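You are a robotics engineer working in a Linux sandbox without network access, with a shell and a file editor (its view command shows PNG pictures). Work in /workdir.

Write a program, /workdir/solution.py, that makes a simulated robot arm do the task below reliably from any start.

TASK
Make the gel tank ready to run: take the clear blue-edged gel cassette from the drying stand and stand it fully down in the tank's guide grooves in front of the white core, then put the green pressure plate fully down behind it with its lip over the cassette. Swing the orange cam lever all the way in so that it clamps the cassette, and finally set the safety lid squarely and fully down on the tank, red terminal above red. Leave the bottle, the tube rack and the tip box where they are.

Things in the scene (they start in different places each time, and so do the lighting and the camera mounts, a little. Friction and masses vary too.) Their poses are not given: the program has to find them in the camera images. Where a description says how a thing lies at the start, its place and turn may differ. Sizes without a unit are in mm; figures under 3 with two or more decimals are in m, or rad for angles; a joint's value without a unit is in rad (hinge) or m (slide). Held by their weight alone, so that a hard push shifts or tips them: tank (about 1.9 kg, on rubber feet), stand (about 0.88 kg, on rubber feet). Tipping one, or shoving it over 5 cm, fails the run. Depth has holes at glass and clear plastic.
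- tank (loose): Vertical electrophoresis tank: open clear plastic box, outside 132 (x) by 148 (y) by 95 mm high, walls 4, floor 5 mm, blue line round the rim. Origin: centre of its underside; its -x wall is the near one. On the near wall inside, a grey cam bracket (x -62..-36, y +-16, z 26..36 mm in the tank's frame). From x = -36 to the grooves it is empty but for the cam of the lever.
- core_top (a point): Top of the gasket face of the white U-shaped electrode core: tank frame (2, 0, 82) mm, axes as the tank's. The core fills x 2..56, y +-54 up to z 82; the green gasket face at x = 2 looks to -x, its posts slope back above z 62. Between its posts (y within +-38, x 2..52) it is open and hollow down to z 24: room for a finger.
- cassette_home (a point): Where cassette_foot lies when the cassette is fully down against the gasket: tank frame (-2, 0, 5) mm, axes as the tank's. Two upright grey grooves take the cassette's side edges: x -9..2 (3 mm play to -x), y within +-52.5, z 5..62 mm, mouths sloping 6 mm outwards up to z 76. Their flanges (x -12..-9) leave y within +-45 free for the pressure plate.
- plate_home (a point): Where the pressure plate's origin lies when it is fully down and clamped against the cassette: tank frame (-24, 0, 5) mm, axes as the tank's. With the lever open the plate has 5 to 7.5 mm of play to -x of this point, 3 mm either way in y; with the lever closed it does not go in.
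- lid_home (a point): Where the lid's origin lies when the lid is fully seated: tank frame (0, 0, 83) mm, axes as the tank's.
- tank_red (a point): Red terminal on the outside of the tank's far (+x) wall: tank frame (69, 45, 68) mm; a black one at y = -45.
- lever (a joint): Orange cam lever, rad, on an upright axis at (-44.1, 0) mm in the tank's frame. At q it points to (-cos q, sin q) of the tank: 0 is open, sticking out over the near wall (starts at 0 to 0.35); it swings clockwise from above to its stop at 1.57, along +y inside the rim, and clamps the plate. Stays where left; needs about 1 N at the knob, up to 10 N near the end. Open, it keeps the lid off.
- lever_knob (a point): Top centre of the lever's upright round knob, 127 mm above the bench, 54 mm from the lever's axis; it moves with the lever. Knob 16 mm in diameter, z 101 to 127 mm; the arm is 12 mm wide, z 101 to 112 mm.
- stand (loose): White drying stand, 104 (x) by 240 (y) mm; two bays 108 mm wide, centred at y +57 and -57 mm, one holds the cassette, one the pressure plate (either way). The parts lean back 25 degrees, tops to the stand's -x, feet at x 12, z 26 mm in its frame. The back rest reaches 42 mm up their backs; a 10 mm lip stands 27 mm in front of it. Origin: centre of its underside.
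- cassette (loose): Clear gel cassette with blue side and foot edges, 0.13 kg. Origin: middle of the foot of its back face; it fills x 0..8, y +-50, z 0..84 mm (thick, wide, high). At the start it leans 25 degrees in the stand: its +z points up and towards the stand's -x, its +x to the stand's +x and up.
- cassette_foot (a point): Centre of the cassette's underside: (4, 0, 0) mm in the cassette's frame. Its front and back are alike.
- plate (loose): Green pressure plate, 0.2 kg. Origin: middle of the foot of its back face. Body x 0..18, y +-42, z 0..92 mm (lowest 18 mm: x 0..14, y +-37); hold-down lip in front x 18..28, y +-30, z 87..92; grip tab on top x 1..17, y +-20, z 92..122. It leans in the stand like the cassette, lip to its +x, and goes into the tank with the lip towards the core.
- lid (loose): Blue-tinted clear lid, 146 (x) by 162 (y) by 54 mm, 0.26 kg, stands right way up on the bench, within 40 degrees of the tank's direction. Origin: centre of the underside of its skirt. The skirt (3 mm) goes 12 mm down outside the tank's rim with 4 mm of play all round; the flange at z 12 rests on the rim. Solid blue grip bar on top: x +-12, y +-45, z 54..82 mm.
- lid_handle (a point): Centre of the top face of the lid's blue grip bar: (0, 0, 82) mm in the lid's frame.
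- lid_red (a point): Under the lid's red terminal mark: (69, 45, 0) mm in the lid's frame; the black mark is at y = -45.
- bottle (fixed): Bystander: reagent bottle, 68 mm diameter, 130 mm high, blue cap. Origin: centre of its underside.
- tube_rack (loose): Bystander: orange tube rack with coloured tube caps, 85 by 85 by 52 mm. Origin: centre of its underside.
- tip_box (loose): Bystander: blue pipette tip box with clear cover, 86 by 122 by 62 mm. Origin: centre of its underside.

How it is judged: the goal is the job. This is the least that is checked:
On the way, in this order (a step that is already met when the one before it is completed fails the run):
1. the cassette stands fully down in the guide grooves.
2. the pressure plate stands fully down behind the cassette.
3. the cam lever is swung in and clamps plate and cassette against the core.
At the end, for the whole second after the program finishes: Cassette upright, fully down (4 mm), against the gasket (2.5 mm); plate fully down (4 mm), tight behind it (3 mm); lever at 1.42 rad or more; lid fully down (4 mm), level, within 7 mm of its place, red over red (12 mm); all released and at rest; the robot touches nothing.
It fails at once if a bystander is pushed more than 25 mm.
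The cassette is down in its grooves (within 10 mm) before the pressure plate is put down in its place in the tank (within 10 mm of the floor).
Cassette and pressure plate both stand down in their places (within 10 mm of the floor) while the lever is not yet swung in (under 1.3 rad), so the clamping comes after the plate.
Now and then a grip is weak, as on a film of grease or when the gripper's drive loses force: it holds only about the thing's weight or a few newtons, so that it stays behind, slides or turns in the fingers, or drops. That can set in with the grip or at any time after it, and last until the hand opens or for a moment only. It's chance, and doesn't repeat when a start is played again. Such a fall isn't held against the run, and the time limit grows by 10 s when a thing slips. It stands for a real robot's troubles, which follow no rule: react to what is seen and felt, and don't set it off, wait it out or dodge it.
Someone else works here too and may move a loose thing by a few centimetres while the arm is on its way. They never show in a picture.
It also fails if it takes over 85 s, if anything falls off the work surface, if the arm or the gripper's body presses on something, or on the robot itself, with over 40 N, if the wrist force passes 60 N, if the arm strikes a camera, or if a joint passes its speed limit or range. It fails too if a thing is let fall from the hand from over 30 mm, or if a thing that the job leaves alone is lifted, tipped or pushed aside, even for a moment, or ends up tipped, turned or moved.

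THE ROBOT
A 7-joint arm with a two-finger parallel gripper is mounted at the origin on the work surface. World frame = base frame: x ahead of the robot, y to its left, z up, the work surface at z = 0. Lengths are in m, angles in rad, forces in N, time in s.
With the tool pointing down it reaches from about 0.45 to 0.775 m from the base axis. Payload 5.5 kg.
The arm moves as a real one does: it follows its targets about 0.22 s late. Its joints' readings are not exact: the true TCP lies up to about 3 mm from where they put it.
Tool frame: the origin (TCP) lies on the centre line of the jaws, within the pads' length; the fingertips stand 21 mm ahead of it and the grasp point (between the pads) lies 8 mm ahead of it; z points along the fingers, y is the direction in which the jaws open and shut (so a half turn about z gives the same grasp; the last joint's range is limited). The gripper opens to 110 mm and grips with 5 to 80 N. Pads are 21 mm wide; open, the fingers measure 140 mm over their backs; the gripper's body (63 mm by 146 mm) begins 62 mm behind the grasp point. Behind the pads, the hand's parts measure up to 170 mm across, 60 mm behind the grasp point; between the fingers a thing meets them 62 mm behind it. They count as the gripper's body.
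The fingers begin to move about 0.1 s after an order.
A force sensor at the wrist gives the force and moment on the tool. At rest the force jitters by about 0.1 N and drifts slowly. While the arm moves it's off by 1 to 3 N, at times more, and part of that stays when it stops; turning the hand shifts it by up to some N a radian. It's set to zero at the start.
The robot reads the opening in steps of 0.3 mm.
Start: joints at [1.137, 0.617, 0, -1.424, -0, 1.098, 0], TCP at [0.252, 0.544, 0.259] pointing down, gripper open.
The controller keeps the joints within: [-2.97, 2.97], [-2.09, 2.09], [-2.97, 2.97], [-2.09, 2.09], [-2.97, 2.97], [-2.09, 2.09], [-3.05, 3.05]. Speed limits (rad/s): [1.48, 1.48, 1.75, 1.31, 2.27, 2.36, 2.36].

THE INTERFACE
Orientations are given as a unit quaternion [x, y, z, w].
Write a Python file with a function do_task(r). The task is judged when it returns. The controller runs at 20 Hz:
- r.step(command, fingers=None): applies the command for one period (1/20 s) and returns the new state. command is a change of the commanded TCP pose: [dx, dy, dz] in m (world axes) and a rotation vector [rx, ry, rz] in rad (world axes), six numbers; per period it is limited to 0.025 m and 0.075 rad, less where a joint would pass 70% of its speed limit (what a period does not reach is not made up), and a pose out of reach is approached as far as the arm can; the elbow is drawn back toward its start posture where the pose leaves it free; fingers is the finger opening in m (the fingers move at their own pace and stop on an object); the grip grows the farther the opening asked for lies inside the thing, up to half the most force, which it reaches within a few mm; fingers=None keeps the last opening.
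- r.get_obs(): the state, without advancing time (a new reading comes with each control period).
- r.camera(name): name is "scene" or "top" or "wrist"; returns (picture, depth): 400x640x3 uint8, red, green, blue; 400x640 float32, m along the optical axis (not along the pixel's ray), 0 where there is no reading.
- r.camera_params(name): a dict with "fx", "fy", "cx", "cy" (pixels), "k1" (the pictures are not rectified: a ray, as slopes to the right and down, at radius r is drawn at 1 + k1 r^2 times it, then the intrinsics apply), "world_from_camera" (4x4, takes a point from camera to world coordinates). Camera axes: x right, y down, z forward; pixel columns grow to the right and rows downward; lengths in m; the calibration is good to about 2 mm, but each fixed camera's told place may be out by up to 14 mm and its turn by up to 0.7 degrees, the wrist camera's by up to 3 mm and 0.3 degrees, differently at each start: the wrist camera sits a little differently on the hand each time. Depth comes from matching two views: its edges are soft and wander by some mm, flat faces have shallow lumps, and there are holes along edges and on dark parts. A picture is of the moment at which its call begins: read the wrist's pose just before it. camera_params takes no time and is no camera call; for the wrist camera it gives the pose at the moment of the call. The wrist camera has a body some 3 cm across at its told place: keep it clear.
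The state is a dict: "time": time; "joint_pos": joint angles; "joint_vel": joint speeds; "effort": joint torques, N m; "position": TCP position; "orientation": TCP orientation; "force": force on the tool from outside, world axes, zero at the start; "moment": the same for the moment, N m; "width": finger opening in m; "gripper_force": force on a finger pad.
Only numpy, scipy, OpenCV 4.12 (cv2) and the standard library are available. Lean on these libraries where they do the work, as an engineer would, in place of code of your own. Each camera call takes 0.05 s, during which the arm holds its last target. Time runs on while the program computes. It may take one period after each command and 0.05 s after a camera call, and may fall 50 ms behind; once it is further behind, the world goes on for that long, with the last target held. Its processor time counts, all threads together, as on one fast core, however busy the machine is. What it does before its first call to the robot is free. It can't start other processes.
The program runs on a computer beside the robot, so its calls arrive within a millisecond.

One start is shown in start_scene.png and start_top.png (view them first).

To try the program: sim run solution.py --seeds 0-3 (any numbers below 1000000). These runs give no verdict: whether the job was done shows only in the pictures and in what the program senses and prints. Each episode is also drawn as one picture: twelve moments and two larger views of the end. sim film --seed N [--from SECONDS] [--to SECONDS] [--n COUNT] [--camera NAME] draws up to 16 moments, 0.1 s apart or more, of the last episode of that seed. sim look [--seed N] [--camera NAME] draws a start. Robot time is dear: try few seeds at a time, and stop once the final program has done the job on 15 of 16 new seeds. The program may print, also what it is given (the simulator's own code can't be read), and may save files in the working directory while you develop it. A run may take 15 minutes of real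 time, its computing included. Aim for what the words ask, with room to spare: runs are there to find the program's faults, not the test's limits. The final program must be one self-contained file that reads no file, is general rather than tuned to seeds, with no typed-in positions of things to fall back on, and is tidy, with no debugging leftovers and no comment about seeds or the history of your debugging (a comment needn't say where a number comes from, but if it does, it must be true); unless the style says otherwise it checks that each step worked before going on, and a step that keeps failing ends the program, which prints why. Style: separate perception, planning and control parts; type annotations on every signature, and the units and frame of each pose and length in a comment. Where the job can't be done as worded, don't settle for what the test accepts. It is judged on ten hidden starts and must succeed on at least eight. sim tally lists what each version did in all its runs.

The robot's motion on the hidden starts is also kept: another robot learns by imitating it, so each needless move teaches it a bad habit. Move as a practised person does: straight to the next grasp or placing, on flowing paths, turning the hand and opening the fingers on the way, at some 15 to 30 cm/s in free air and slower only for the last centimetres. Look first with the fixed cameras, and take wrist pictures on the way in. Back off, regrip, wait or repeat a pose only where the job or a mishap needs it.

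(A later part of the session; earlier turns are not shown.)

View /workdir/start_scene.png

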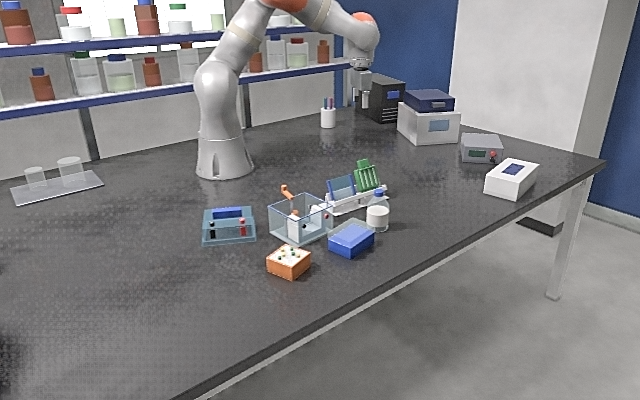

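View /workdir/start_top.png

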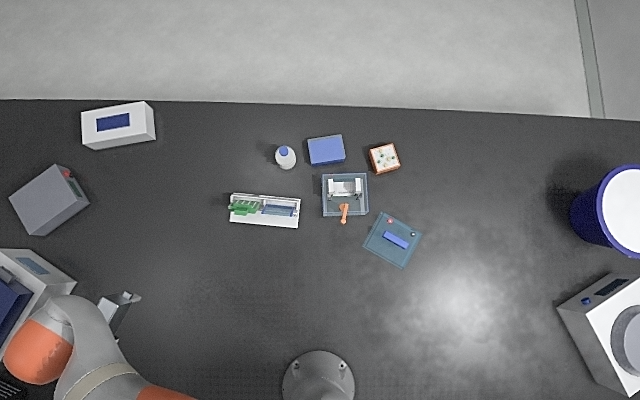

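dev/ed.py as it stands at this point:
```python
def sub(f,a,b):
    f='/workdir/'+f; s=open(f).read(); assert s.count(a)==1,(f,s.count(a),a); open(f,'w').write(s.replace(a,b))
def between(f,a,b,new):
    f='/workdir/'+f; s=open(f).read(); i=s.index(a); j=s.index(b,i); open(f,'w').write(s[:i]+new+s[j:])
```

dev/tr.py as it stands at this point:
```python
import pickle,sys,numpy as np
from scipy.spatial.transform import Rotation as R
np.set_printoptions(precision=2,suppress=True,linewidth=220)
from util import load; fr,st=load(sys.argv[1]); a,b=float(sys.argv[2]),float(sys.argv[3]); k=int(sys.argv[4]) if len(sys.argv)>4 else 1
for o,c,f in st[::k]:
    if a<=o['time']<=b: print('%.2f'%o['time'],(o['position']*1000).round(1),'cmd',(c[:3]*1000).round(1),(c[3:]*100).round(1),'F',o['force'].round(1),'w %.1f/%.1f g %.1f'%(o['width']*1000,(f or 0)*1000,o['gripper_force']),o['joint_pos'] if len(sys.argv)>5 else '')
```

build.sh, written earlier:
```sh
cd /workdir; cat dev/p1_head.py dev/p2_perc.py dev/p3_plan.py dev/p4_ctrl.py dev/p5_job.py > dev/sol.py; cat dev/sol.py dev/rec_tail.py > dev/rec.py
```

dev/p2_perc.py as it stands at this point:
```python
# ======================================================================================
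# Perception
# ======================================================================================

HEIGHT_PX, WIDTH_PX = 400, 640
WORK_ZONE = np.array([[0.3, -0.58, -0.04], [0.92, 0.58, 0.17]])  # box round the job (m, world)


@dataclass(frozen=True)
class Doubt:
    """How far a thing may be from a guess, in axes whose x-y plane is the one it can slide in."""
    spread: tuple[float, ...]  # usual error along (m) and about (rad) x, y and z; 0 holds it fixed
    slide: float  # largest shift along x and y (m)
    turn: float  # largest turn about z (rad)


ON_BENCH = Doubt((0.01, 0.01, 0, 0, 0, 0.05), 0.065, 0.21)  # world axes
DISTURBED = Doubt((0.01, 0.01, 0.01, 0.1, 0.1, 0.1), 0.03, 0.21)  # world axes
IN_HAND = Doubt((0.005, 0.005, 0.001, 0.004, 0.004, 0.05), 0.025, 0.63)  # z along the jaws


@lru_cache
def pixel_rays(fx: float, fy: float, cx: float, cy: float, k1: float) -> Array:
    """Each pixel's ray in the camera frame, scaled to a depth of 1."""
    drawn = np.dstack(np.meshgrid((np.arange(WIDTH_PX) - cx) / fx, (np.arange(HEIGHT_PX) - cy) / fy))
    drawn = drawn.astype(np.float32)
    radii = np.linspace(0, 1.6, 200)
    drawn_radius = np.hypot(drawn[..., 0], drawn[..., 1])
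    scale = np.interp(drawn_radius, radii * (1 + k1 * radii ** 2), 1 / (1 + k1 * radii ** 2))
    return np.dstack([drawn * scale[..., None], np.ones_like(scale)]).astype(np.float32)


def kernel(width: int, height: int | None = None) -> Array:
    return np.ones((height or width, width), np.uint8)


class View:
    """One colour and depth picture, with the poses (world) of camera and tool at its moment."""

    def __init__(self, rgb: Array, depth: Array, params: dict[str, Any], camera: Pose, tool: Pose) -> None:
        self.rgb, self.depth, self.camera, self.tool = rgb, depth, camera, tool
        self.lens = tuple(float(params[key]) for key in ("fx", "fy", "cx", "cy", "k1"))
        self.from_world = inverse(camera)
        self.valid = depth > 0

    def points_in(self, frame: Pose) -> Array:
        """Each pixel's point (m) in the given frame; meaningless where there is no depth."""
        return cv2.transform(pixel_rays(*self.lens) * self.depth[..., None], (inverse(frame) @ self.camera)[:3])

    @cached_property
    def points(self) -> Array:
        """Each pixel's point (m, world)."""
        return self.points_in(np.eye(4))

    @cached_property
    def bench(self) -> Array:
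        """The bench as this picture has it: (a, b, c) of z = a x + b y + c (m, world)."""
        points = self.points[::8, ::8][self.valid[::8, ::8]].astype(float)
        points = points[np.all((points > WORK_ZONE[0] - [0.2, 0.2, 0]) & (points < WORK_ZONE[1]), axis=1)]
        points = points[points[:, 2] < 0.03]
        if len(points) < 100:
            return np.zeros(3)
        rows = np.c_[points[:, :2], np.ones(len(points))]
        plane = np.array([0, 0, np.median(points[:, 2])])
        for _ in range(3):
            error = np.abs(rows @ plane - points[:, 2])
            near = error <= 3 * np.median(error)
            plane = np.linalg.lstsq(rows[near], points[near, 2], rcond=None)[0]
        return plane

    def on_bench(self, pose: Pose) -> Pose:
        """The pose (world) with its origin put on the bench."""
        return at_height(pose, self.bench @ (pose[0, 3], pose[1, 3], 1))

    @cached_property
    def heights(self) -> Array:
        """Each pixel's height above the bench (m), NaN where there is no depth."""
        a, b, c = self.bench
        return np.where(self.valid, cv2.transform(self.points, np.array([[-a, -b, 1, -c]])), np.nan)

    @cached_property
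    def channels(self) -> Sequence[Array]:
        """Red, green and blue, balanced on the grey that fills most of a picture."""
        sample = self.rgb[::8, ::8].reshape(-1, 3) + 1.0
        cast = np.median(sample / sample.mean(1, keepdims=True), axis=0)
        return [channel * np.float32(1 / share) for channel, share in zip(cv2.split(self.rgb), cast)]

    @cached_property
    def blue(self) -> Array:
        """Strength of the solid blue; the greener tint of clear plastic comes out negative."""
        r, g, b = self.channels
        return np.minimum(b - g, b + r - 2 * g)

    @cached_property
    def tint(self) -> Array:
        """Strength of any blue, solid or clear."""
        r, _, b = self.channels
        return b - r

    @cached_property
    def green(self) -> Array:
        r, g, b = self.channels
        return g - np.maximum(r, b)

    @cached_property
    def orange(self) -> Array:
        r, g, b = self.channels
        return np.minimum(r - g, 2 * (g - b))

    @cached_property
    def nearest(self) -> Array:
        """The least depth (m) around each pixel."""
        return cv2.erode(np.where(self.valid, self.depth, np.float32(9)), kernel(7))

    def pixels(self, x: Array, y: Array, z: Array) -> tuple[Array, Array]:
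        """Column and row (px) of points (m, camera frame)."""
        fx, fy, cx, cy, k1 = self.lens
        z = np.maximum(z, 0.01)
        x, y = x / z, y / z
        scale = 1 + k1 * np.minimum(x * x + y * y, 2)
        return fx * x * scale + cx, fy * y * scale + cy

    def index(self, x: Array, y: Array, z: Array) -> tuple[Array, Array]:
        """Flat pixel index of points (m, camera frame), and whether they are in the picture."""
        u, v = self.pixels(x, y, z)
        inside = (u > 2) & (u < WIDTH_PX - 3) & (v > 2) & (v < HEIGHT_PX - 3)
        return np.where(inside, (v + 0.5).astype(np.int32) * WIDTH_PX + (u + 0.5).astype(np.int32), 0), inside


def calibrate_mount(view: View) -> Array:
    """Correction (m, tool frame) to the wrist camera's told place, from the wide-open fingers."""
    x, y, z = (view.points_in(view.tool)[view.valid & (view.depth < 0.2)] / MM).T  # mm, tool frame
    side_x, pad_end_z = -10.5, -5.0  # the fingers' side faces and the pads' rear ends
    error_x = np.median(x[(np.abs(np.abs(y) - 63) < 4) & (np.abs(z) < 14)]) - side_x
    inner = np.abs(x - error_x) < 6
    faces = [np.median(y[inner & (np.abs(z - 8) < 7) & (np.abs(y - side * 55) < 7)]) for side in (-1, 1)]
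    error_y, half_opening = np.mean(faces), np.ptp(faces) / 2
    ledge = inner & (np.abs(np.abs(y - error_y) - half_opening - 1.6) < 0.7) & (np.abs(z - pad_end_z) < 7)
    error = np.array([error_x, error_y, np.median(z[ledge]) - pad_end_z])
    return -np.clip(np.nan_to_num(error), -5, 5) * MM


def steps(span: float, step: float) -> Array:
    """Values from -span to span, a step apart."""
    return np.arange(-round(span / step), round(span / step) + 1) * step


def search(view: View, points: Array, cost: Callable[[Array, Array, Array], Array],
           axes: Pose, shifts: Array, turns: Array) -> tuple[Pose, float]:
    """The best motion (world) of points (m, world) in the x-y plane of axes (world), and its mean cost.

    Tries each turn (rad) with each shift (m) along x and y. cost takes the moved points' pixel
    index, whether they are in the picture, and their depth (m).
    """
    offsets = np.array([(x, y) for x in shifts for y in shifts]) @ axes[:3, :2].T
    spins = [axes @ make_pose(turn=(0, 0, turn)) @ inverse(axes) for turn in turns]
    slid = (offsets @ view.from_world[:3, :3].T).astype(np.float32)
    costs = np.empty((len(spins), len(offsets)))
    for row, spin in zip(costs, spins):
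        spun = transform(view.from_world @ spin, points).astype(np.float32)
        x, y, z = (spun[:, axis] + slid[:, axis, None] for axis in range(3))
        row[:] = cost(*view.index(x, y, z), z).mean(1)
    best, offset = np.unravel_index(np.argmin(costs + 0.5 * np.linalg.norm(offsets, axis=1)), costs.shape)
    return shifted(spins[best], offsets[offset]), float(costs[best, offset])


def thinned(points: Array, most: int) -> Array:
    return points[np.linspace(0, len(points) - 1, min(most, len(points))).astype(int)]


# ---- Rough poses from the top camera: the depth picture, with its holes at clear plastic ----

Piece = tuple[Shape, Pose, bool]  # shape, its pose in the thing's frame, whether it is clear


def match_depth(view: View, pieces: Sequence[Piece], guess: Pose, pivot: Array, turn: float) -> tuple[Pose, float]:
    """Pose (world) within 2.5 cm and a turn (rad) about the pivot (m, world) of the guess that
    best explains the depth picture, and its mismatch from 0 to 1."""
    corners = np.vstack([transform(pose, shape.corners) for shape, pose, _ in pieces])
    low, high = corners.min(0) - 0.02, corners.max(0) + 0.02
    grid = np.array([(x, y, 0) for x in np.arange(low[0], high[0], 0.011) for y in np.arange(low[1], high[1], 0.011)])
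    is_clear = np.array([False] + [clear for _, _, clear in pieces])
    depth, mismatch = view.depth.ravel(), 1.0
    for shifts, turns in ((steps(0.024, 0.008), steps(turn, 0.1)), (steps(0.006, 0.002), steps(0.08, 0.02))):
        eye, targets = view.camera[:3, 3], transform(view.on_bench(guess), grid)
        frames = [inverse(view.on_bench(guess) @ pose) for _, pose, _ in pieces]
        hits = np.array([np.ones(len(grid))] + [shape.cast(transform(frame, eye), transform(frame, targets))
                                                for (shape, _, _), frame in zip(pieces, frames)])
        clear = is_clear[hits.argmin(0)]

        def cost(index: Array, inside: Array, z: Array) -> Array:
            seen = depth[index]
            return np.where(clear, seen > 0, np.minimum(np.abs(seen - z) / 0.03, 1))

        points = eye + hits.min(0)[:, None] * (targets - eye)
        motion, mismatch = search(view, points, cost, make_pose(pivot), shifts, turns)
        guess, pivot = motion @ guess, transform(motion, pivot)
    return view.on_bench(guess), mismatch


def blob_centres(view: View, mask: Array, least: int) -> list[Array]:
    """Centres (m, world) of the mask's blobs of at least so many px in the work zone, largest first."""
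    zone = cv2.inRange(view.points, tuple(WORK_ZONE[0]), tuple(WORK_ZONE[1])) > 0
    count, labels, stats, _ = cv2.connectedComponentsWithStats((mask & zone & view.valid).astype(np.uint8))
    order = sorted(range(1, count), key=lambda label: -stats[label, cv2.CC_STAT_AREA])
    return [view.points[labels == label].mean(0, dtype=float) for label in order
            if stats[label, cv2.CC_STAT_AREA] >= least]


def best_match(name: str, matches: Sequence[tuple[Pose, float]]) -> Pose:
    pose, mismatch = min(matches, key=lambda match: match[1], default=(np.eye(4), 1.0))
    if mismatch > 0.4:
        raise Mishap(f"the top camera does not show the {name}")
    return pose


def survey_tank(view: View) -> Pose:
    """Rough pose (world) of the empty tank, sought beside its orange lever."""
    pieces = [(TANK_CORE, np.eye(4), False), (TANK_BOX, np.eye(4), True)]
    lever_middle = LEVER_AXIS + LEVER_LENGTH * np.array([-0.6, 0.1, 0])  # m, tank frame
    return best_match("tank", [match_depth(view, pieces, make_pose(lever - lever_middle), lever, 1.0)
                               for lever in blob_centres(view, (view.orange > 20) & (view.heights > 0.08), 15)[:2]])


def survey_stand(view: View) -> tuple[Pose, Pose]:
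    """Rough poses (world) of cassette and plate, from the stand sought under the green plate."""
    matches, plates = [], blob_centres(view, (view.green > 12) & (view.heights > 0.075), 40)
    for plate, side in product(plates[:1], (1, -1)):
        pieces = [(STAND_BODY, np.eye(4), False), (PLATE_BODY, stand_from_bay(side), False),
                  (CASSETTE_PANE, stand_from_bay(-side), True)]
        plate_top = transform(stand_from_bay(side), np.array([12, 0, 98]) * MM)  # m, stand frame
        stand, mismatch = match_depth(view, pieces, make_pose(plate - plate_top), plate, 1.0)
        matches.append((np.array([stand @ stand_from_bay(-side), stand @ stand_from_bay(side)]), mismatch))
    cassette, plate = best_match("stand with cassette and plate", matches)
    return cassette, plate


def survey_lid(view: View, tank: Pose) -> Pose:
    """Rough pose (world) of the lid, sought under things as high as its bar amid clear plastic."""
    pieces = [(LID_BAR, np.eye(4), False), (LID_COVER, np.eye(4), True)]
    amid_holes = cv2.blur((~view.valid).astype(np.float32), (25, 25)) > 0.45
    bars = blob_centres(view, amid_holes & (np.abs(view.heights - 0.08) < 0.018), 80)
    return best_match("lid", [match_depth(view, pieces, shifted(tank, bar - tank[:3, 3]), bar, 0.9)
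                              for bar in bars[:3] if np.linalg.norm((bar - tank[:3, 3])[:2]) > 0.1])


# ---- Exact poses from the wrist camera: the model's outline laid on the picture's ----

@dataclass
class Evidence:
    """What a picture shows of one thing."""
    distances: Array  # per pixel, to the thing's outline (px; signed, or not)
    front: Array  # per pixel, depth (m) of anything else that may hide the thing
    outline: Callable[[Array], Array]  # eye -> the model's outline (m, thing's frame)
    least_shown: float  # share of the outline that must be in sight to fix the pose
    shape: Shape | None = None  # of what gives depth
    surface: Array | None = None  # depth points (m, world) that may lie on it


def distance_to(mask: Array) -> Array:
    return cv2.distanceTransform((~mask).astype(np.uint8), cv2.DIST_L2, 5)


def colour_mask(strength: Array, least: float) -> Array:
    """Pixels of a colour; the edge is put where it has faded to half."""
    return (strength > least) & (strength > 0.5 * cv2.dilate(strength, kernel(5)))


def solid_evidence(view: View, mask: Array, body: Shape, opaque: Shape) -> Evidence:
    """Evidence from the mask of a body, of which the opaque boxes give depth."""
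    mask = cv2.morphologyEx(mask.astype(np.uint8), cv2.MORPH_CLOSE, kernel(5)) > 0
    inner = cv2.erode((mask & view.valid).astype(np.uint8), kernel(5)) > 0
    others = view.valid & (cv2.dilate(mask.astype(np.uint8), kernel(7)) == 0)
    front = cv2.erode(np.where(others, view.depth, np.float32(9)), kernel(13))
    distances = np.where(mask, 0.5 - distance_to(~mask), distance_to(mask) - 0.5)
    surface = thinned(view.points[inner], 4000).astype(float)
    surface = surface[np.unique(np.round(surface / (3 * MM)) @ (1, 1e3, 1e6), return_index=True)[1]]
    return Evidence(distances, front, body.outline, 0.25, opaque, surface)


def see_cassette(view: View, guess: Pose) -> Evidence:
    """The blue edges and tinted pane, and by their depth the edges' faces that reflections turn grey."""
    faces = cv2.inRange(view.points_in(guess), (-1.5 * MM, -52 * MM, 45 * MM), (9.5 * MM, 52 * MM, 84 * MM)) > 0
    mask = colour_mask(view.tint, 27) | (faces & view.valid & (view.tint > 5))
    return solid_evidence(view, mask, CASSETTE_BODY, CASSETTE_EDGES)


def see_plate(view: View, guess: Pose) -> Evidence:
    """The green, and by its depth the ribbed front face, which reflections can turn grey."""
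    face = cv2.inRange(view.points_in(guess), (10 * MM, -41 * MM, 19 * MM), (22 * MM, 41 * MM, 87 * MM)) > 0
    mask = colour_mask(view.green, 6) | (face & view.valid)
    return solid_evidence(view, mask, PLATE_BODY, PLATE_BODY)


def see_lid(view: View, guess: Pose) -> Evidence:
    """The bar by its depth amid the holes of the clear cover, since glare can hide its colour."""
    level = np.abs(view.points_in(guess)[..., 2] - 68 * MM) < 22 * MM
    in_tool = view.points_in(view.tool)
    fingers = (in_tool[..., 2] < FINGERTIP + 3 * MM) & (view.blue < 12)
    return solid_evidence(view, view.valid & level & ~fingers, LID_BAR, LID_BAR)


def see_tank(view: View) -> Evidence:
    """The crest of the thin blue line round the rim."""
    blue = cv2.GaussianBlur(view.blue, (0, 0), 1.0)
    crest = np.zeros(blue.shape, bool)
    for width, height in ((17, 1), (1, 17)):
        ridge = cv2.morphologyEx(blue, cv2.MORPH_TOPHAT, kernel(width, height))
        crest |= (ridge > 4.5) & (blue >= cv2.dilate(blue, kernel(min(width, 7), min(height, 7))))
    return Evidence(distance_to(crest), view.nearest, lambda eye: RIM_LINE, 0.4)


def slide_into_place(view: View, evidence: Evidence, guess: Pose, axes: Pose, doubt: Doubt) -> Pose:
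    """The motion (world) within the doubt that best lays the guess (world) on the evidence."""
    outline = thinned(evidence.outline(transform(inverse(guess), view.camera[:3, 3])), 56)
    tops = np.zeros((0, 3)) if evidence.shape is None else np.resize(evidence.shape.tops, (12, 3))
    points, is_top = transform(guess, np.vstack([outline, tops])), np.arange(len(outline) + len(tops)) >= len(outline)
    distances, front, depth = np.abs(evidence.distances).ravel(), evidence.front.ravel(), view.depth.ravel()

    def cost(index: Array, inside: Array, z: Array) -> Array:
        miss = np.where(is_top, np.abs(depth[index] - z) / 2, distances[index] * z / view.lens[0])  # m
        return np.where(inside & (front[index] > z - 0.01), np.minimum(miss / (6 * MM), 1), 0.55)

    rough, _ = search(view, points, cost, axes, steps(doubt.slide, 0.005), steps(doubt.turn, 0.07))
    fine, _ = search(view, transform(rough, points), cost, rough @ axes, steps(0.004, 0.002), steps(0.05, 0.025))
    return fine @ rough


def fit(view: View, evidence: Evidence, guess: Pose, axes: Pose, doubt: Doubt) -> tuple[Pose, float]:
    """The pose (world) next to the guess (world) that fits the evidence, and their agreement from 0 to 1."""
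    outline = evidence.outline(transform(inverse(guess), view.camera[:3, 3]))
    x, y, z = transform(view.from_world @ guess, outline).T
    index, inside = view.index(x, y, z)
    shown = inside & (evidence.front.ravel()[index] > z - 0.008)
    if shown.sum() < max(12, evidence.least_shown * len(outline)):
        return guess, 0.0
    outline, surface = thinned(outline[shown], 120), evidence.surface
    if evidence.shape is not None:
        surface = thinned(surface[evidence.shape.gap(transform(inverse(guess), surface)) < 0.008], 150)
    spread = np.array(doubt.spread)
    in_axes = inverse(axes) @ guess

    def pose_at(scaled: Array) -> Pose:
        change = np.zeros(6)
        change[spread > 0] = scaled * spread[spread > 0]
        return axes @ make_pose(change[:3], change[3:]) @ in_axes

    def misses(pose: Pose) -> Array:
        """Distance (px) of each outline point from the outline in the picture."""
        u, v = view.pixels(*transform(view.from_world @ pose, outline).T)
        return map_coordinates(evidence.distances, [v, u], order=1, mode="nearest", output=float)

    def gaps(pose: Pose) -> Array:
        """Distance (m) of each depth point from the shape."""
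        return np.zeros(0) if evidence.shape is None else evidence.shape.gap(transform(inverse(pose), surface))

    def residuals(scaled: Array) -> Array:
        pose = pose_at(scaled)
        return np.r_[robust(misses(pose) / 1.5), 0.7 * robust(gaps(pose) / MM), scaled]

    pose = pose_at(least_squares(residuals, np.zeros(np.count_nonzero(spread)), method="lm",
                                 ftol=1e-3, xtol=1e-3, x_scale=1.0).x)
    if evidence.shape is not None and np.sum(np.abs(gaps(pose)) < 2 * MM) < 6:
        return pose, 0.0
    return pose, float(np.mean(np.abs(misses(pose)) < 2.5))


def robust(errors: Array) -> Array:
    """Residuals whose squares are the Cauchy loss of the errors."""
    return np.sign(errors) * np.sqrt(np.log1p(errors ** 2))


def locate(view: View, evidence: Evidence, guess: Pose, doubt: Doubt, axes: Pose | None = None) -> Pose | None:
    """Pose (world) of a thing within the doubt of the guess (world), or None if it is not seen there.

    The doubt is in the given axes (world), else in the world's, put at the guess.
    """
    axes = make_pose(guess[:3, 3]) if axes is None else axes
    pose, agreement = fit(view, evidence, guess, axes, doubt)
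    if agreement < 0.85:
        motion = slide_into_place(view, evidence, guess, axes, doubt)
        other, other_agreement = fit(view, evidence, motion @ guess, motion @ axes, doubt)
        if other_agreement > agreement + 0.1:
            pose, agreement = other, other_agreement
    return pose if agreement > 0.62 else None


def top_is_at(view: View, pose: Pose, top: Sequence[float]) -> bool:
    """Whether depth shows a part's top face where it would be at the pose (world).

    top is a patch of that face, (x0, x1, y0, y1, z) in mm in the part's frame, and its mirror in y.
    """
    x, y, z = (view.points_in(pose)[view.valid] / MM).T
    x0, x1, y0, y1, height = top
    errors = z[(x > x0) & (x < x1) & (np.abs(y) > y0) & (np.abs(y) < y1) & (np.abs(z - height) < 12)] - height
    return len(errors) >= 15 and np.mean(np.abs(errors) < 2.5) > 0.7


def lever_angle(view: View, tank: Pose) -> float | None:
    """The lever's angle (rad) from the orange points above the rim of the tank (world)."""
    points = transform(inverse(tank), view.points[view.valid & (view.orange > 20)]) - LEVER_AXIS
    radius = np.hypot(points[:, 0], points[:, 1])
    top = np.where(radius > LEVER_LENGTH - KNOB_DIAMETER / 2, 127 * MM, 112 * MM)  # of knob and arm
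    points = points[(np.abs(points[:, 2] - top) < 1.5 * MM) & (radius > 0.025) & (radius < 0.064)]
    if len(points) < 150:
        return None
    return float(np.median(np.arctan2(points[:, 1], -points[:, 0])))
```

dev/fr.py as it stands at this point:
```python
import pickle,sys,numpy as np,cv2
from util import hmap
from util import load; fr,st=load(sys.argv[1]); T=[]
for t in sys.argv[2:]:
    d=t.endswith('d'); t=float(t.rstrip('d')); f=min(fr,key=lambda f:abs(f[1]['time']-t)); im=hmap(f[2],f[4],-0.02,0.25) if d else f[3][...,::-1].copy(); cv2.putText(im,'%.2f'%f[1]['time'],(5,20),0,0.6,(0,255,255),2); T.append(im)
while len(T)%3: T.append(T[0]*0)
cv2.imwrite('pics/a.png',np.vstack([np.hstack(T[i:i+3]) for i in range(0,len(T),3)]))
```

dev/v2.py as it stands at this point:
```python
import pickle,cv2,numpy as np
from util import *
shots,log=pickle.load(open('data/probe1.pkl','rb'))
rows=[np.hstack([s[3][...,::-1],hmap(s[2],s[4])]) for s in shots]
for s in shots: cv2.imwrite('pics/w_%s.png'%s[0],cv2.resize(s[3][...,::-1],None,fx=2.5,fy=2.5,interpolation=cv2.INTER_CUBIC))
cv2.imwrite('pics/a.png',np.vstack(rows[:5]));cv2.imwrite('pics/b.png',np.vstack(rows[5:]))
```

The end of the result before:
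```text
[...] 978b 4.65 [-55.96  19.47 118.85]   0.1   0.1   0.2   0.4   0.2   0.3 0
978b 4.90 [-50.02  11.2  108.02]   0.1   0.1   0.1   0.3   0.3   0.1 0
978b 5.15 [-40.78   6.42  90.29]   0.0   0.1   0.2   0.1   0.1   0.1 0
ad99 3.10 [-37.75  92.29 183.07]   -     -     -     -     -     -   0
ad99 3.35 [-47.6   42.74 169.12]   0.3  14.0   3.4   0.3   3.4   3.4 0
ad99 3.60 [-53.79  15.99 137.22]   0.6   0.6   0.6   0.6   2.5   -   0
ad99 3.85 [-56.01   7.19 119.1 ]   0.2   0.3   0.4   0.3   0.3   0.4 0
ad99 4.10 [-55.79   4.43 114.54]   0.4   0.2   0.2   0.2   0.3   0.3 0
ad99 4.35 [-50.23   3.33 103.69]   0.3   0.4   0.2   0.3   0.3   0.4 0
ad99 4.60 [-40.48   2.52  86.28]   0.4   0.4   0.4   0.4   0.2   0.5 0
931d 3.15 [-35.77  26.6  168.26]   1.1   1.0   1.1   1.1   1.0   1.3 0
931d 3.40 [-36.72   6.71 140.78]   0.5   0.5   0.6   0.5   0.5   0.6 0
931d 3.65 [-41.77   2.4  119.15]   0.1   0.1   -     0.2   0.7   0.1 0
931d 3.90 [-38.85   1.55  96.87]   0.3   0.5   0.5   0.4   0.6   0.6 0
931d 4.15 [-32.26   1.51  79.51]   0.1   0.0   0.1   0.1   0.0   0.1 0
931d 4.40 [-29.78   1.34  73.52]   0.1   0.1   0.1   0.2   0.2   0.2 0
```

```bash
cd /workdir/dev; python3 - <<'E'
from ed import *
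P='dev/p2_perc.py'
sub(P,"agreement < 0.85","agreement < 0.9"); sub(P,"agreement + 0.1:","agreement + 0.05:")
E
sh build.sh; cd ..; time sim run dev/rec.py --seeds 1,4,5,6
```

```text
seed 1: ran (16.25 s, 0.1 s of it while the program computed)
  peaks (forces smoothed over 0.04 s; joint_speed as a share of its limit): {'wrist_N': 40.3, 'joint_speed': 0.54}
  printed:
    tag 978b
     11.5 s: the cassette is in place
     14.1 s: plate: the hand met 78 N
    Stopped: the plate cannot be found
seed 4: ran (31.05 s)
  peaks (forces smoothed over 0.04 s; joint_speed as a share of its limit): {'wrist_N': 7.8, 'joint_speed': 0.61}
  printed:
    tag ad99
      9.8 s: the cassette is in place
     18.1 s: the plate is in place
     22.1 s: the lever is in at 1.56 rad
     29.7 s: the lid is in place
seed 5: ran (29.65 s)
  peaks (forces smoothed over 0.04 s; joint_speed as a share of its limit): {'wrist_N': 12.07, 'joint_speed': 0.6}
  printed:
    tag 11fe
      8.2 s: the cassette is in place
     16.6 s: the plate is in place
     20.7 s: the lever is in at 1.57 rad
     28.3 s: the lid is in place
seed 6: ran (38.65 s, 0.05 s of it while the program computed)
  peaks (forces smoothed over 0.04 s; joint_speed as a share of its limit): {'wrist_N': 9.21, 'joint_speed': 0.57}
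  printed:
    tag 73fb
      3.5 s: the cassette has slipped 3 mm in the fingers
      8.7 s: the cassette is in place
     16.4 s: the plate is in place
     20.4 s: the lever is in at 1.57 rad
     26.8 s: lid: the hand met 3 N, 10 mm short of its seat
     27.5 s: the lid has slipped 3 mm in the fingers
     29.6 s: lid: the target is not in sight
     31.9 s: lid: the target is not in sight
     34.2 s: lid: the target is not in sight
     36.6 s: lid: the target is not in sight
    Stopped: the lid is not in place after 5 attempts
seed 1 drawn, picture: /workdir/pics/film_29_1.png
seed 4 drawn, picture: /workdir/pics/film_29_4.png
seed 5 drawn, picture: /workdir/pics/film_29_5.png
seed 6 drawn, picture: /workdir/pics/film_29_6.png
4 run

real	2m28.083s
user	0m0.046s
sys	0m0.029s
```

```bash
cd /workdir; sed -n '/cassette is in/,$p' data/log_978b.txt; python3 dev/tr.py 978b 12.6 14.5; head -12 data/log_73fb.txt; sed -n '/lever is in/,/29.6/p' data/log_73fb.txt; python3 dev/tr.py 73fb 26 27.2; python3 dev/fr.py 978b 13.1 13.6 13.9;  cp pics/a.png pics/b.png; python3 dev/fr.py 73fb 24.7 25.2 25.7 26.2 26.8 28.5; python3 -c "
import cv2,numpy as np; cv2.imwrite('pics/a.png',np.vstack([cv2.imread('pics/b.png'),cv2.imread('pics/a.png')]))"
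```

View /workdir/pics/a.png

```text
 11.5 s: the cassette is in place
# 12.85 watch_part False plate [ 559.7 -336.    22.7   -1.6  -25.    -7.4] [0.0, 0.0]
# 13.10 watch_part False plate [ 559.7 -336.    22.7   -1.6  -25.    -7.4] [0.0, 0.0]
# 13.35 watch_part True plate [ 578.1 -308.6   22.6   -0.5  -25.    -2.5] [0.0, 0.7]
# 13.60 watch_part False plate [ 578.1 -308.6   22.6   -0.5  -25.    -2.5] [0.42, 0.52]
# 13.85 watch_part False plate [ 578.1 -308.6   22.6   -0.5  -25.    -2.5] [0.31, 0.38]
 14.1 s: plate: the hand met 78 N
# 14.80 watch_tank False [570.4 126.4  -3.1   0.    0.   13.2] 0.138 [0.0, 0.0]
# 14.80 looks_seated False [0.0, 0.0]
# 14.85 watch_part False plate [ 578.1 -308.6   22.6   -0.5  -25.    -2.5] [0.38, 0.34]
Stopped: the plate cannot be found
12.60 [541.  -57.2 190.2] cmd [ -1.7 -11.5   0.5] [ 0.9 -1.2 -4.8] F [-0.2  0.5  0.7] w 68.0/68.0 g 0.0 
12.65 [539.3 -68.7 190.8] cmd [ -1.7 -11.5   0.5] [ 1.  -1.2 -4.7] F [0.1 0.1 0.8] w 68.0/68.0 g 0.0 
12.70 [537.6 -80.1 191.3] cmd [ -1.7 -11.5   0.5] [ 1.  -1.2 -4.7] F [-0.6 -0.1  1.6] w 68.0/68.0 g 0.0 
12.75 [535.9 -91.6 191.8] cmd [ -1.7 -11.5   0.5] [ 1.1 -1.2 -4.7] F [-0.9 -0.8  0.9] w 68.0/68.0 g 0.0 
12.80 [ 534.2 -103.1  192.4] cmd [ -2.6 -17.2   0.8] [ 1.7 -1.9 -7.1] F [0.  0.1 0.3] w 68.0/68.0 g 0.0 
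12.90 [ 530.7 -126.7  193.4] cmd [ -2.6 -17.2   0.8] [ 1.8 -1.9 -7. ] F [ 0.7 -1.1  0.3] w 68.0/68.0 g 0.0 
12.95 [ 529.  -137.5  193.9] cmd [ -1.7 -11.5   0.5] [ 1.3 -1.3 -4.7] F [0.1 0.9 1. ] w 68.0/68.0 g 0.0 
13.00 [ 527.4 -148.7  194.4] cmd [ -1.7 -11.5   0.5] [ 1.3 -1.3 -4.6] F [-0.5 -0.6  0.8] w 68.0/68.0 g 0.0 
13.05 [ 525.8 -160.1  194.9] cmd [ -2.6 -17.2   0.8] [ 2.1 -1.9 -6.9] F [-0.9  0.8  0.5] w 68.0/68.0 g 0.0 
13.15 [ 522.2 -183.9  195.9] cmd [ -2.6 -17.2   0.8] [ 2.2 -1.9 -6.9] F [-1.1 -0.6  0.8] w 68.0/68.0 g 0.0 
13.20 [ 520.6 -194.8  196.4] cmd [ -1.7 -11.5   0.5] [ 1.5 -1.3 -4.6] F [-0.5  0.6  0.7] w 68.0/68.0 g 0.0 
13.25 [ 518.9 -206.   196.9] cmd [ -1.7 -11.5   0.5] [ 1.6 -1.3 -4.6] F [0.3 1.  0.4] w 68.0/68.0 g 0.0 
13.30 [ 517.2 -217.5  197.4] cmd [ -2.6 -17.2   0.8] [ 2.5 -2.  -6.8] F [-0.1  1.2  0.3] w 68.0/68.0 g 0.0 
13.40 [ 513.7 -241.3  198.4] cmd [  0.8 -14.5   0.5] [ 2.9 -2.1 -5.6] F [-1.3 -1.8 -0.2] w 68.0/68.0 g 0.0 
13.45 [ 512.3 -252.   198.9] cmd [ 1.4 -7.3 -1.1] [ 1.7 -1.2 -2.8] F [-1.7 -0.9  0.3] w 68.0/68.0 g 0.0 
13.50 [ 511.5 -262.3  199.2] cmd [ 1.6 -5.3 -2.5] [ 1.5 -1.  -2. ] F [-1.9 -0.4  0.3] w 68.0/68.0 g 0.0 
13.55 [ 511.2 -272.   199.1] cmd [ 3.  -4.4 -6.4] [ 1.6 -1.1 -1.7] F [-1.6 -0.6  1.2] w 68.0/68.0 g 0.0 
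13.65 [ 512.3 -287.7  196.4] cmd [ 3.6 -0.6 -8.5] [ 0.9 -0.6 -0.2] F [-0.8 -1.5 -0.1] w 68.0/68.0 g 0.0 
13.70 [ 513.3 -293.3  194.1] cmd [ 0.8 -0.  -6.4] [ 0. -0.  0.] F [-1.5 -1.6  0.2] w 68.0/68.0 g 0.0 
13.75 [ 514.6 -297.3  190.7] cmd [ 1.1 -0.  -5.7] [ 0. -0.  0.] F [-0.6 -1.4  1. ] w 68.0/68.0 g 0.0 
13.80 [ 516.  -300.2  186.4] cmd [ 2.2 -0.1 -7.4] [ 0. -0.  0.] F [-0.9 -1.4  0.3] w 68.0/68.0 g 0.0 
13.90 [ 518.8 -303.5  176.4] cmd [ 2.8 -0.1 -6.2] [ 0. -0.  0.] F [-0.8 -0.3 -0.7] w 68.0/68.0 g 0.0 
13.95 [ 520.1 -304.5  171.8] cmd [ 1.9 -0.1 -4.1] [ 0. -0.  0.] F [-1.5 -0.1 -0.1] w 68.0/68.0 g 0.0 
14.00 [ 521.7 -305.1  167.3] cmd [ 1.9 -0.1 -4.1] [ 0. -0.  0.] F [-1.  -0.4 -0.2] w 68.0/68.0 g 0.0 
14.05 [ 523.4 -305.7  162.9] cmd [ 2.8 -0.1 -6. ] [ 0. -0.  0.] F [-30.2  10.8  71.5] w 68.0/68.0 g 39.3 
14.10 [ 525.4 -306.3  158.8] cmd [-9.   1.  20.9] [-0.5  0.3  0.2] F [ 0.6 -1.2  1.2] w 68.0/68.0 g 0.3 
14.15 [ 526.2 -306.1  155.7] cmd [ 2.2 -0.7 -4.5] [ 0.  -0.1 -0.1] F [ 0.4  0.3 -3.6] w 68.0/68.0 g 0.2 
14.20 [ 526.1 -306.   155.6] cmd [0. 0. 0.] [ 0. -0. -0.] F [-0.5  0.2 -0.5] w 68.0/68.0 g 0.1 
14.25 [ 525.9 -306.1  156.2] cmd [ 0. -0.  1.] [ 0. -0. -0.] F [-1.  -0.   0.3] w 68.0/68.0 g 0.0 
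14.30 [ 525.7 -306.2  156.9] cmd [0.  0.  2.3] [ 0. -0. -0.] F [-0.9  0.  -0.3] w 68.0/68.0 g 0.0 
14.35 [ 525.6 -306.2  157.8] cmd [0.  0.  3.5] [ 0. -0. -0.] F [-1.  -0.  -0.5] w 68.0/68.0 g 0.0 
14.40 [ 525.5 -306.3  159. ] cmd [0.  0.  3.7] [ 0. -0. -0.] F [-1.1  0.1 -0.6] w 68.0/68.0 g 0.0 
14.45 [ 525.4 -306.3  160.8] cmd [0.  0.  3.7] [ 0. -0. -0.] F [-1.5  0.3 -0.9] w 68.0/68.0 g 0.0 
14.50 [ 525.3 -306.3  163.2] cmd [0.  0.  3.7] [ 0. -0. -0.] F [-1.2  0.6 -1.2] w 68.0/68.0 g 0.0 
# 1.30 watch_part True cassette [629.9 291.4  22.9  -1.4 -25.   -6.5] [1.0]
# 1.55 watch_part True cassette [626.  289.7  22.7  -2.3 -24.9 -10.5] [0.0, 0.96]
# 1.80 watch_part True cassette [628.6 290.6  22.3  -1.4 -25.   -6.4] [0.97]
# 2.05 watch_part True cassette [628.5 291.2  22.3  -1.3 -25.   -6. ] [0.96]
# 2.30 watch_part True cassette [628.4 291.   22.4  -1.5 -25.   -6.7] [0.93]
# 2.55 watch_part True cassette [628.1 291.1  22.4  -1.4 -25.   -6.5] [0.89, 0.89]
# 2.80 watch_part True cassette [628.1 291.6  22.5  -1.6 -25.   -7.1] [0.89, 0.89]
# 3.05 watch_part True cassette [627.8 291.7  22.6  -1.6 -25.   -7.1] [0.88, 0.88]
# 3.40 pick None [ 0.72  0.87 -0.22 -1.57 -0.3   0.4  -0.58] [ 3.01 -0.91  1.68] [0.88, 0.88]
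  3.5 s: the cassette has slipped 3 mm in the fingers
# 3.50 watch_tank False [581.7 -78.1   8.6   0.    0.   -3.4] 0.0 [0.0, 0.0]
# 3.50 watch_load False [   2.6    4.3   76.1  126.  -126.1   -2.8] [ 29.9 369.4  10.8  -3.3 -25.   -4.2] 40.0 [0.0, 0.0]
 20.4 s: the lever is in at 1.57 rad
# 21.30 watch_part False lid [ 527.8 -370.    10.9    0.     0.     0. ] [0.0, 0.0]
# 21.55 watch_part True lid [ 530.6 -369.6   -3.5    0.     0.    -1.7] [1.0]
# 21.80 watch_part True lid [ 529.9 -369.4   -3.8    0.     0.    -2.5] [1.0]
# 22.05 watch_part True lid [ 529.7 -369.6   -3.9    0.     0.    -2.6] [1.0]
# 22.30 watch_part True lid [ 529.8 -369.1   -3.8    0.     0.    -2.5] [1.0]
# 22.55 watch_part True lid [ 529.9 -369.2   -3.5    0.     0.    -2.5] [1.0]
# 22.80 watch_part True lid [ 530.  -368.9   -3.5    0.     0.    -2.6] [1.0]
# 23.05 watch_part True lid [ 529.7 -368.6   -3.4    0.     0.    -1.9] [1.0]
# 23.50 pick None [-0.54  0.96 -0.11 -1.33  0.11  0.85  0.93] [-0.19  0.44  2.71] [1.0]
# 23.60 watch_tank False [584.8 -73.4  -3.3   0.    0.   -3.5] 1.567 [0.0, 0.0]
# 23.60 watch_load False [   0.1   -0.    77.8 -127.3 -127.2   -0. ] [ -37.  -298.1  -83.    -0.1   -0.     1.5] 40.0 [0.0, 0.0]
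# 23.85 watch_tank False [584.8 -73.4  -3.3   0.    0.   -3.5] 1.567 [0.0, 0.0]
# 23.85 watch_load False [   0.3   -0.1   77.9 -127.2 -127.1    0.1] [ -37.3 -297.7  -77.7    0.     0.     1.6] 40.0 [0.0, 0.0]
# 24.10 watch_tank False [584.8 -73.4  -3.3   0.    0.   -3.5] 1.567 [0.0, 0.0]
# 24.10 watch_load False [   0.4   -0.2   78.  -127.2 -127.1    0.2] [ -37.1 -297.7  -48.4    0.1    0.1    1.6] 40.0 [0.0, 0.0]
# 24.35 watch_tank False [584.8 -73.4  -3.3   0.    0.   -3.5] 1.567 [0.0, 0.0]
# 24.35 watch_load False [   0.5   -0.2   78.  -127.2 -127.     0.2] [ -36.6 -297.8    6.1    0.1    0.     1.6] 40.0 [0.0, 0.0]
# 24.60 watch_tank False [584.8 -73.4  -3.3   0.    0.   -3.5] 1.567 [0.0, 0.0]
# 24.60 watch_load False [   0.5   -0.2   78.  -127.2 -127.     0.3] [ -34.8 -284.4   59.9    0.1   -0.     1.6] 40.0 [0.0, 0.0]
# 24.85 watch_tank False [584.8 -73.4  -3.3   0.    0.   -3.5] 1.567 [0.0, 0.0]
# 24.85 watch_load False [   0.6   -0.3   78.1 -127.1 -126.9    0.4] [ -28.1 -232.1   77.2    0.1   -0.     1.3] 40.0 [0.0, 0.0]
# 25.10 watch_tank False [584.8 -73.4  -3.3   0.    0.   -3.5] 1.567 [0.0, 0.0]
# 25.10 watch_load False [   0.7   -0.3   78.  -127.1 -126.9    0.4] [ -19.5 -165.1   79.7    0.     0.     0.9] 40.0 [0.0, 0.0]
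# 25.35 watch_tank False [584.8 -73.4  -3.3   0.    0.   -3.5] 1.567 [0.0, 0.0]
# 25.35 watch_load False [   0.8   -0.3   78.  -127.1 -126.8    0.5] [-10.9 -96.   80.   -0.    0.    0.6] 40.0 [0.0, 0.0]
# 25.60 watch_tank True [585.3 -61.8  -3.8   0.    0.   -3.6] 1.567 [0.58, 0.74]
# 25.60 watch_load True [   0.8   -0.3   78.  -127.1 -126.8    0.5] [ -2.7 -44.4  77.2  -0.   -0.    0.4] 40.0 [0.58, 0.74]
# 25.85 watch_tank False [585.3 -61.8  -3.8   0.    0.   -3.6] 1.567 [0.62, 0.63]
# 25.85 watch_load False [   0.8   -0.2   77.8 -127.1 -126.8    0.5] [ -0.6 -20.5  67.8  -0.1  -0.    0.3] 40.0 [0.62, 0.63]
# 26.10 watch_tank False [585.3 -61.8  -3.8   0.    0.   -3.6] 1.567 [0.38, 0.44]
# 26.10 watch_load False [   0.7   -0.2   77.8 -127.1 -126.8    0.5] [-0.1 -8.7 57.7 -0.2 -0.   0.1] 40.0 [0.38, 0.44]
# 26.35 watch_tank False [585.3 -61.8  -3.8   0.    0.   -3.6] 1.567 [0.51, 0.51]
# 26.35 watch_load False [   0.8   -0.2   77.8 -127.1 -126.8    0.5] [ 0.  -1.4 38.1 -0.1 -0.   0.1] 13.5 [0.51, 0.51]
# 26.75 watch_tank False [585.3 -61.8  -3.8   0.    0.   -3.6] 1.567 [0.57, 0.41]
# 26.75 looks_seated False [0.57, 0.41]
 26.8 s: lid: the hand met 3 N, 10 mm short of its seat
# 27.00 watch_tank False [585.3 -61.8  -3.8   0.    0.   -3.6] 1.567 [0.57, 0.4]
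# 27.00 watch_load False [   0.8   -0.2   77.8 -127.1 -126.8    0.5] [-0.2 -0.2  9.8 -0.2 -0.   0. ] 12.9 [0.57, 0.4]
# 27.25 watch_tank False [585.3 -61.8  -3.8   0.    0.   -3.6] 1.567 [0.45, 0.49]
# 27.25 watch_load False [   0.8   -0.2   77.8 -127.1 -126.8    0.5] [-0.2 -0.2 27.9 -0.3  0.   0. ] 12.9 [0.45, 0.49]
 27.5 s: the lid has slipped 3 mm in the fingers
# 27.50 watch_tank True [584.7 -74.2  -3.6   0.    0.   -3.3] 1.567 [0.8, 0.8]
# 27.50 watch_load True [ -2.2  -0.2  77.6 126.7 126.1   2.1] [-0.1  9.3 60.9 -2.6  0.  -0.2] 12.9 [0.8, 0.8]
# 27.75 watch_tank False [584.7 -74.2  -3.6   0.    0.   -3.3] 1.567 [0.53, 0.53]
# 27.75 watch_load False [ -2.4  -0.2  77.6 126.6 126.    2.4] [-0.3  9.  77.4 -2.9  0.  -0.2] 12.9 [0.53, 0.53]
# 28.00 watch_tank False [584.7 -74.2  -3.6   0.    0.   -3.3] 1.567 [0.52, 0.52]
# 28.00 watch_load False [ -2.4  -0.3  77.6 126.7 126.    2.4] [-0.4  9.1 80.1 -2.7  0.  -0.1] 39.4 [0.52, 0.52]
# 28.25 watch_tank False [584.7 -74.2  -3.6   0.    0.   -3.3] 1.567 [0.51, 0.51]
# 28.25 watch_load False [ -2.6  -0.3  77.8 126.6 125.8   2.6] [-0.2  5.  74.8 -1.4  0.  -0. ] 40.0 [0.51, 0.51]
# 28.50 watch_tank False [584.7 -74.2  -3.6   0.    0.   -3.3] 1.567 [0.49, 0.49]
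# 28.50 watch_load False [ -2.5  -0.3  77.5 126.7 125.9   2.5] [-0.1  0.6 61.5 -0.4  0.   0. ] 40.0 [0.49, 0.49]
# 28.75 watch_tank False [584.7 -74.2  -3.6   0.    0.   -3.3] 1.567 [0.49, 0.49]
# 28.75 watch_load False [ -2.7  -0.3  77.7 126.6 125.8   2.7] [-0.1 -0.3 57.4 -0.4  0.   0.1] 40.0 [0.49, 0.49]
# 29.00 watch_tank False [584.7 -74.2  -3.6   0.    0.   -3.3] 1.567 [0.51, 0.51]
# 29.00 watch_load False [ -2.7  -0.4  77.8 126.6 125.7   2.8] [-0.2 -0.4 56.7 -0.4  0.   0.1] 40.0 [0.51, 0.51]
# 29.25 watch_tank False [584.7 -74.2  -3.6   0.    0.   -3.3] 1.567 [0.47, 0.47]
# 29.25 watch_load False [ -2.6  -0.4  77.9 126.7 125.8   2.7] [-0.2 -0.3 56.5 -0.3  0.   0.1] 40.0 [0.47, 0.47]
# 29.50 watch_tank False [584.7 -74.2  -3.6   0.    0.   -3.3] 1.567 [0.51, 0.51]
# 29.50 watch_load False [ -2.5  -0.5  77.9 126.7 125.8   2.7] [-0.3 -0.3 56.5 -0.3  0.1  0.1] 40.0 [0.51, 0.51]
 29.6 s: lid: the target is not in sight
26.00 [584.4 -73.  217.8] cmd [ 0.1  1.3 -4.3] [-0.  0. -0.] F [-0.2 -1.3 -1.9] w 23.8/22.9 g 40.0 
26.05 [584.7 -70.2 214.8] cmd [ 0.   0.2 -6.7] [-0.  0. -0.] F [-0.5 -0.7 -1.8] w 23.8/23.3 g 40.0 
26.15 [585.  -65.9 207.2] cmd [-0.   0.  -6.7] [ 0.  0. -0.] F [-0.5 -0.8 -3.1] w 23.8/23.6 g 24.6 
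26.20 [585.2 -64.6 203.5] cmd [-0.   0.  -4.5] [ 0.  0. -0.] F [-0.1 -0.5 -1.8] w 23.8/23.7 g 24.5 
26.25 [585.3 -63.7 199.4] cmd [-0.  -0.  -4.5] [ 0. -0. -0.] F [ 0.3 -1.  -2.2] w 23.8/23.7 g 15.1 
26.30 [585.3 -63.  195.1] cmd [-0.  -0.  -6.3] [ 0. -0. -0.] F [-0.5 -0.8 -2.4] w 23.8/23.7 g 13.5 
26.40 [585.3 -62.3 186.2] cmd [-0.  -0.  -5.1] [ 0.  0. -0.] F [-0.4 -0.8 -3.8] w 23.8/23.7 g 13.5 
26.45 [585.3 -62.1 182.2] cmd [ 0.  -0.  -2.7] [ 0.  0. -0.] F [-0.4 -1.2 -3.1] w 23.8/23.7 g 13.5 
26.50 [585.3 -62.  178.3] cmd [ 0.  -0.  -2.2] [-0.  0. -0.] F [-0.5 -1.  -3. ] w 23.8/23.7 g 13.5 
26.55 [585.3 -61.9 174.7] cmd [ 0.  -0.  -1.7] [-0.  0. -0.] F [-0.6 -1.1 -2.8] w 23.8/23.7 g 13.5 
26.60 [585.3 -61.9 171.5] cmd [ 0.  -0.  -1.1] [-0.  0. -0.] F [-0.2 -1.2 -3. ] w 23.8/23.7 g 13.5 
26.65 [585.3 -61.8 168.8] cmd [ 0. -0. -1.] [-0.  0. -0.] F [-0.4  0.1  0.4] w 24.1/23.7 g 14.2 
26.70 [585.3 -61.8 166.5] cmd [-0.1  0.   8.3] [-0.2 -0.   0. ] F [ 0.  -0.3 -0. ] w 23.8/23.7 g 12.9 
26.80 [585.2 -61.7 165.5] cmd [-0.1  0.  -3.5] [-0.  0. -0.] F [-0.4 -1.4 -1.9] w 23.8/23.7 g 12.9 
26.85 [585.2 -61.8 165.9] cmd [0.  0.  3.3] [ 0. -0. -0.] F [-0.2 -1.2 -1.9] w 23.8/23.7 g 12.9 
26.90 [585.2 -61.7 166.1] cmd [0.  0.  3.7] [ 0. -0. -0.] F [-0.5 -1.  -3. ] w 23.8/23.7 g 12.9 
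26.95 [585.1 -61.7 166.9] cmd [0. 0. 8.] [ 0. -0. -0.] F [ 0.  -1.  -3.8] w 23.8/23.7 g 12.9 
27.05 [585.1 -61.7 171.3] cmd [ 0.  0. 11.] [ 0. -0. -0.] F [ 0.1 -1.1 -2.7] w 23.8/23.7 g 12.9 
27.10 [585.1 -61.7 174.6] cmd [0. 0. 8.] [ 0. -0. -0.] F [-0.5 -0.5 -4.3] w 23.8/23.7 g 12.9 
27.15 [585.1 -61.7 179.2] cmd [0. 0. 8.] [ 0. -0. -0.] F [ 0.1 -0.5 -3.8] w 23.8/23.7 g 12.9 
27.20 [585.2 -61.7 184.9] cmd [ 0.   0.  11.7] [ 0. -0. -0.] F [-0.5 -1.6 -3.8] w 23.8/23.7 g 12.9
```

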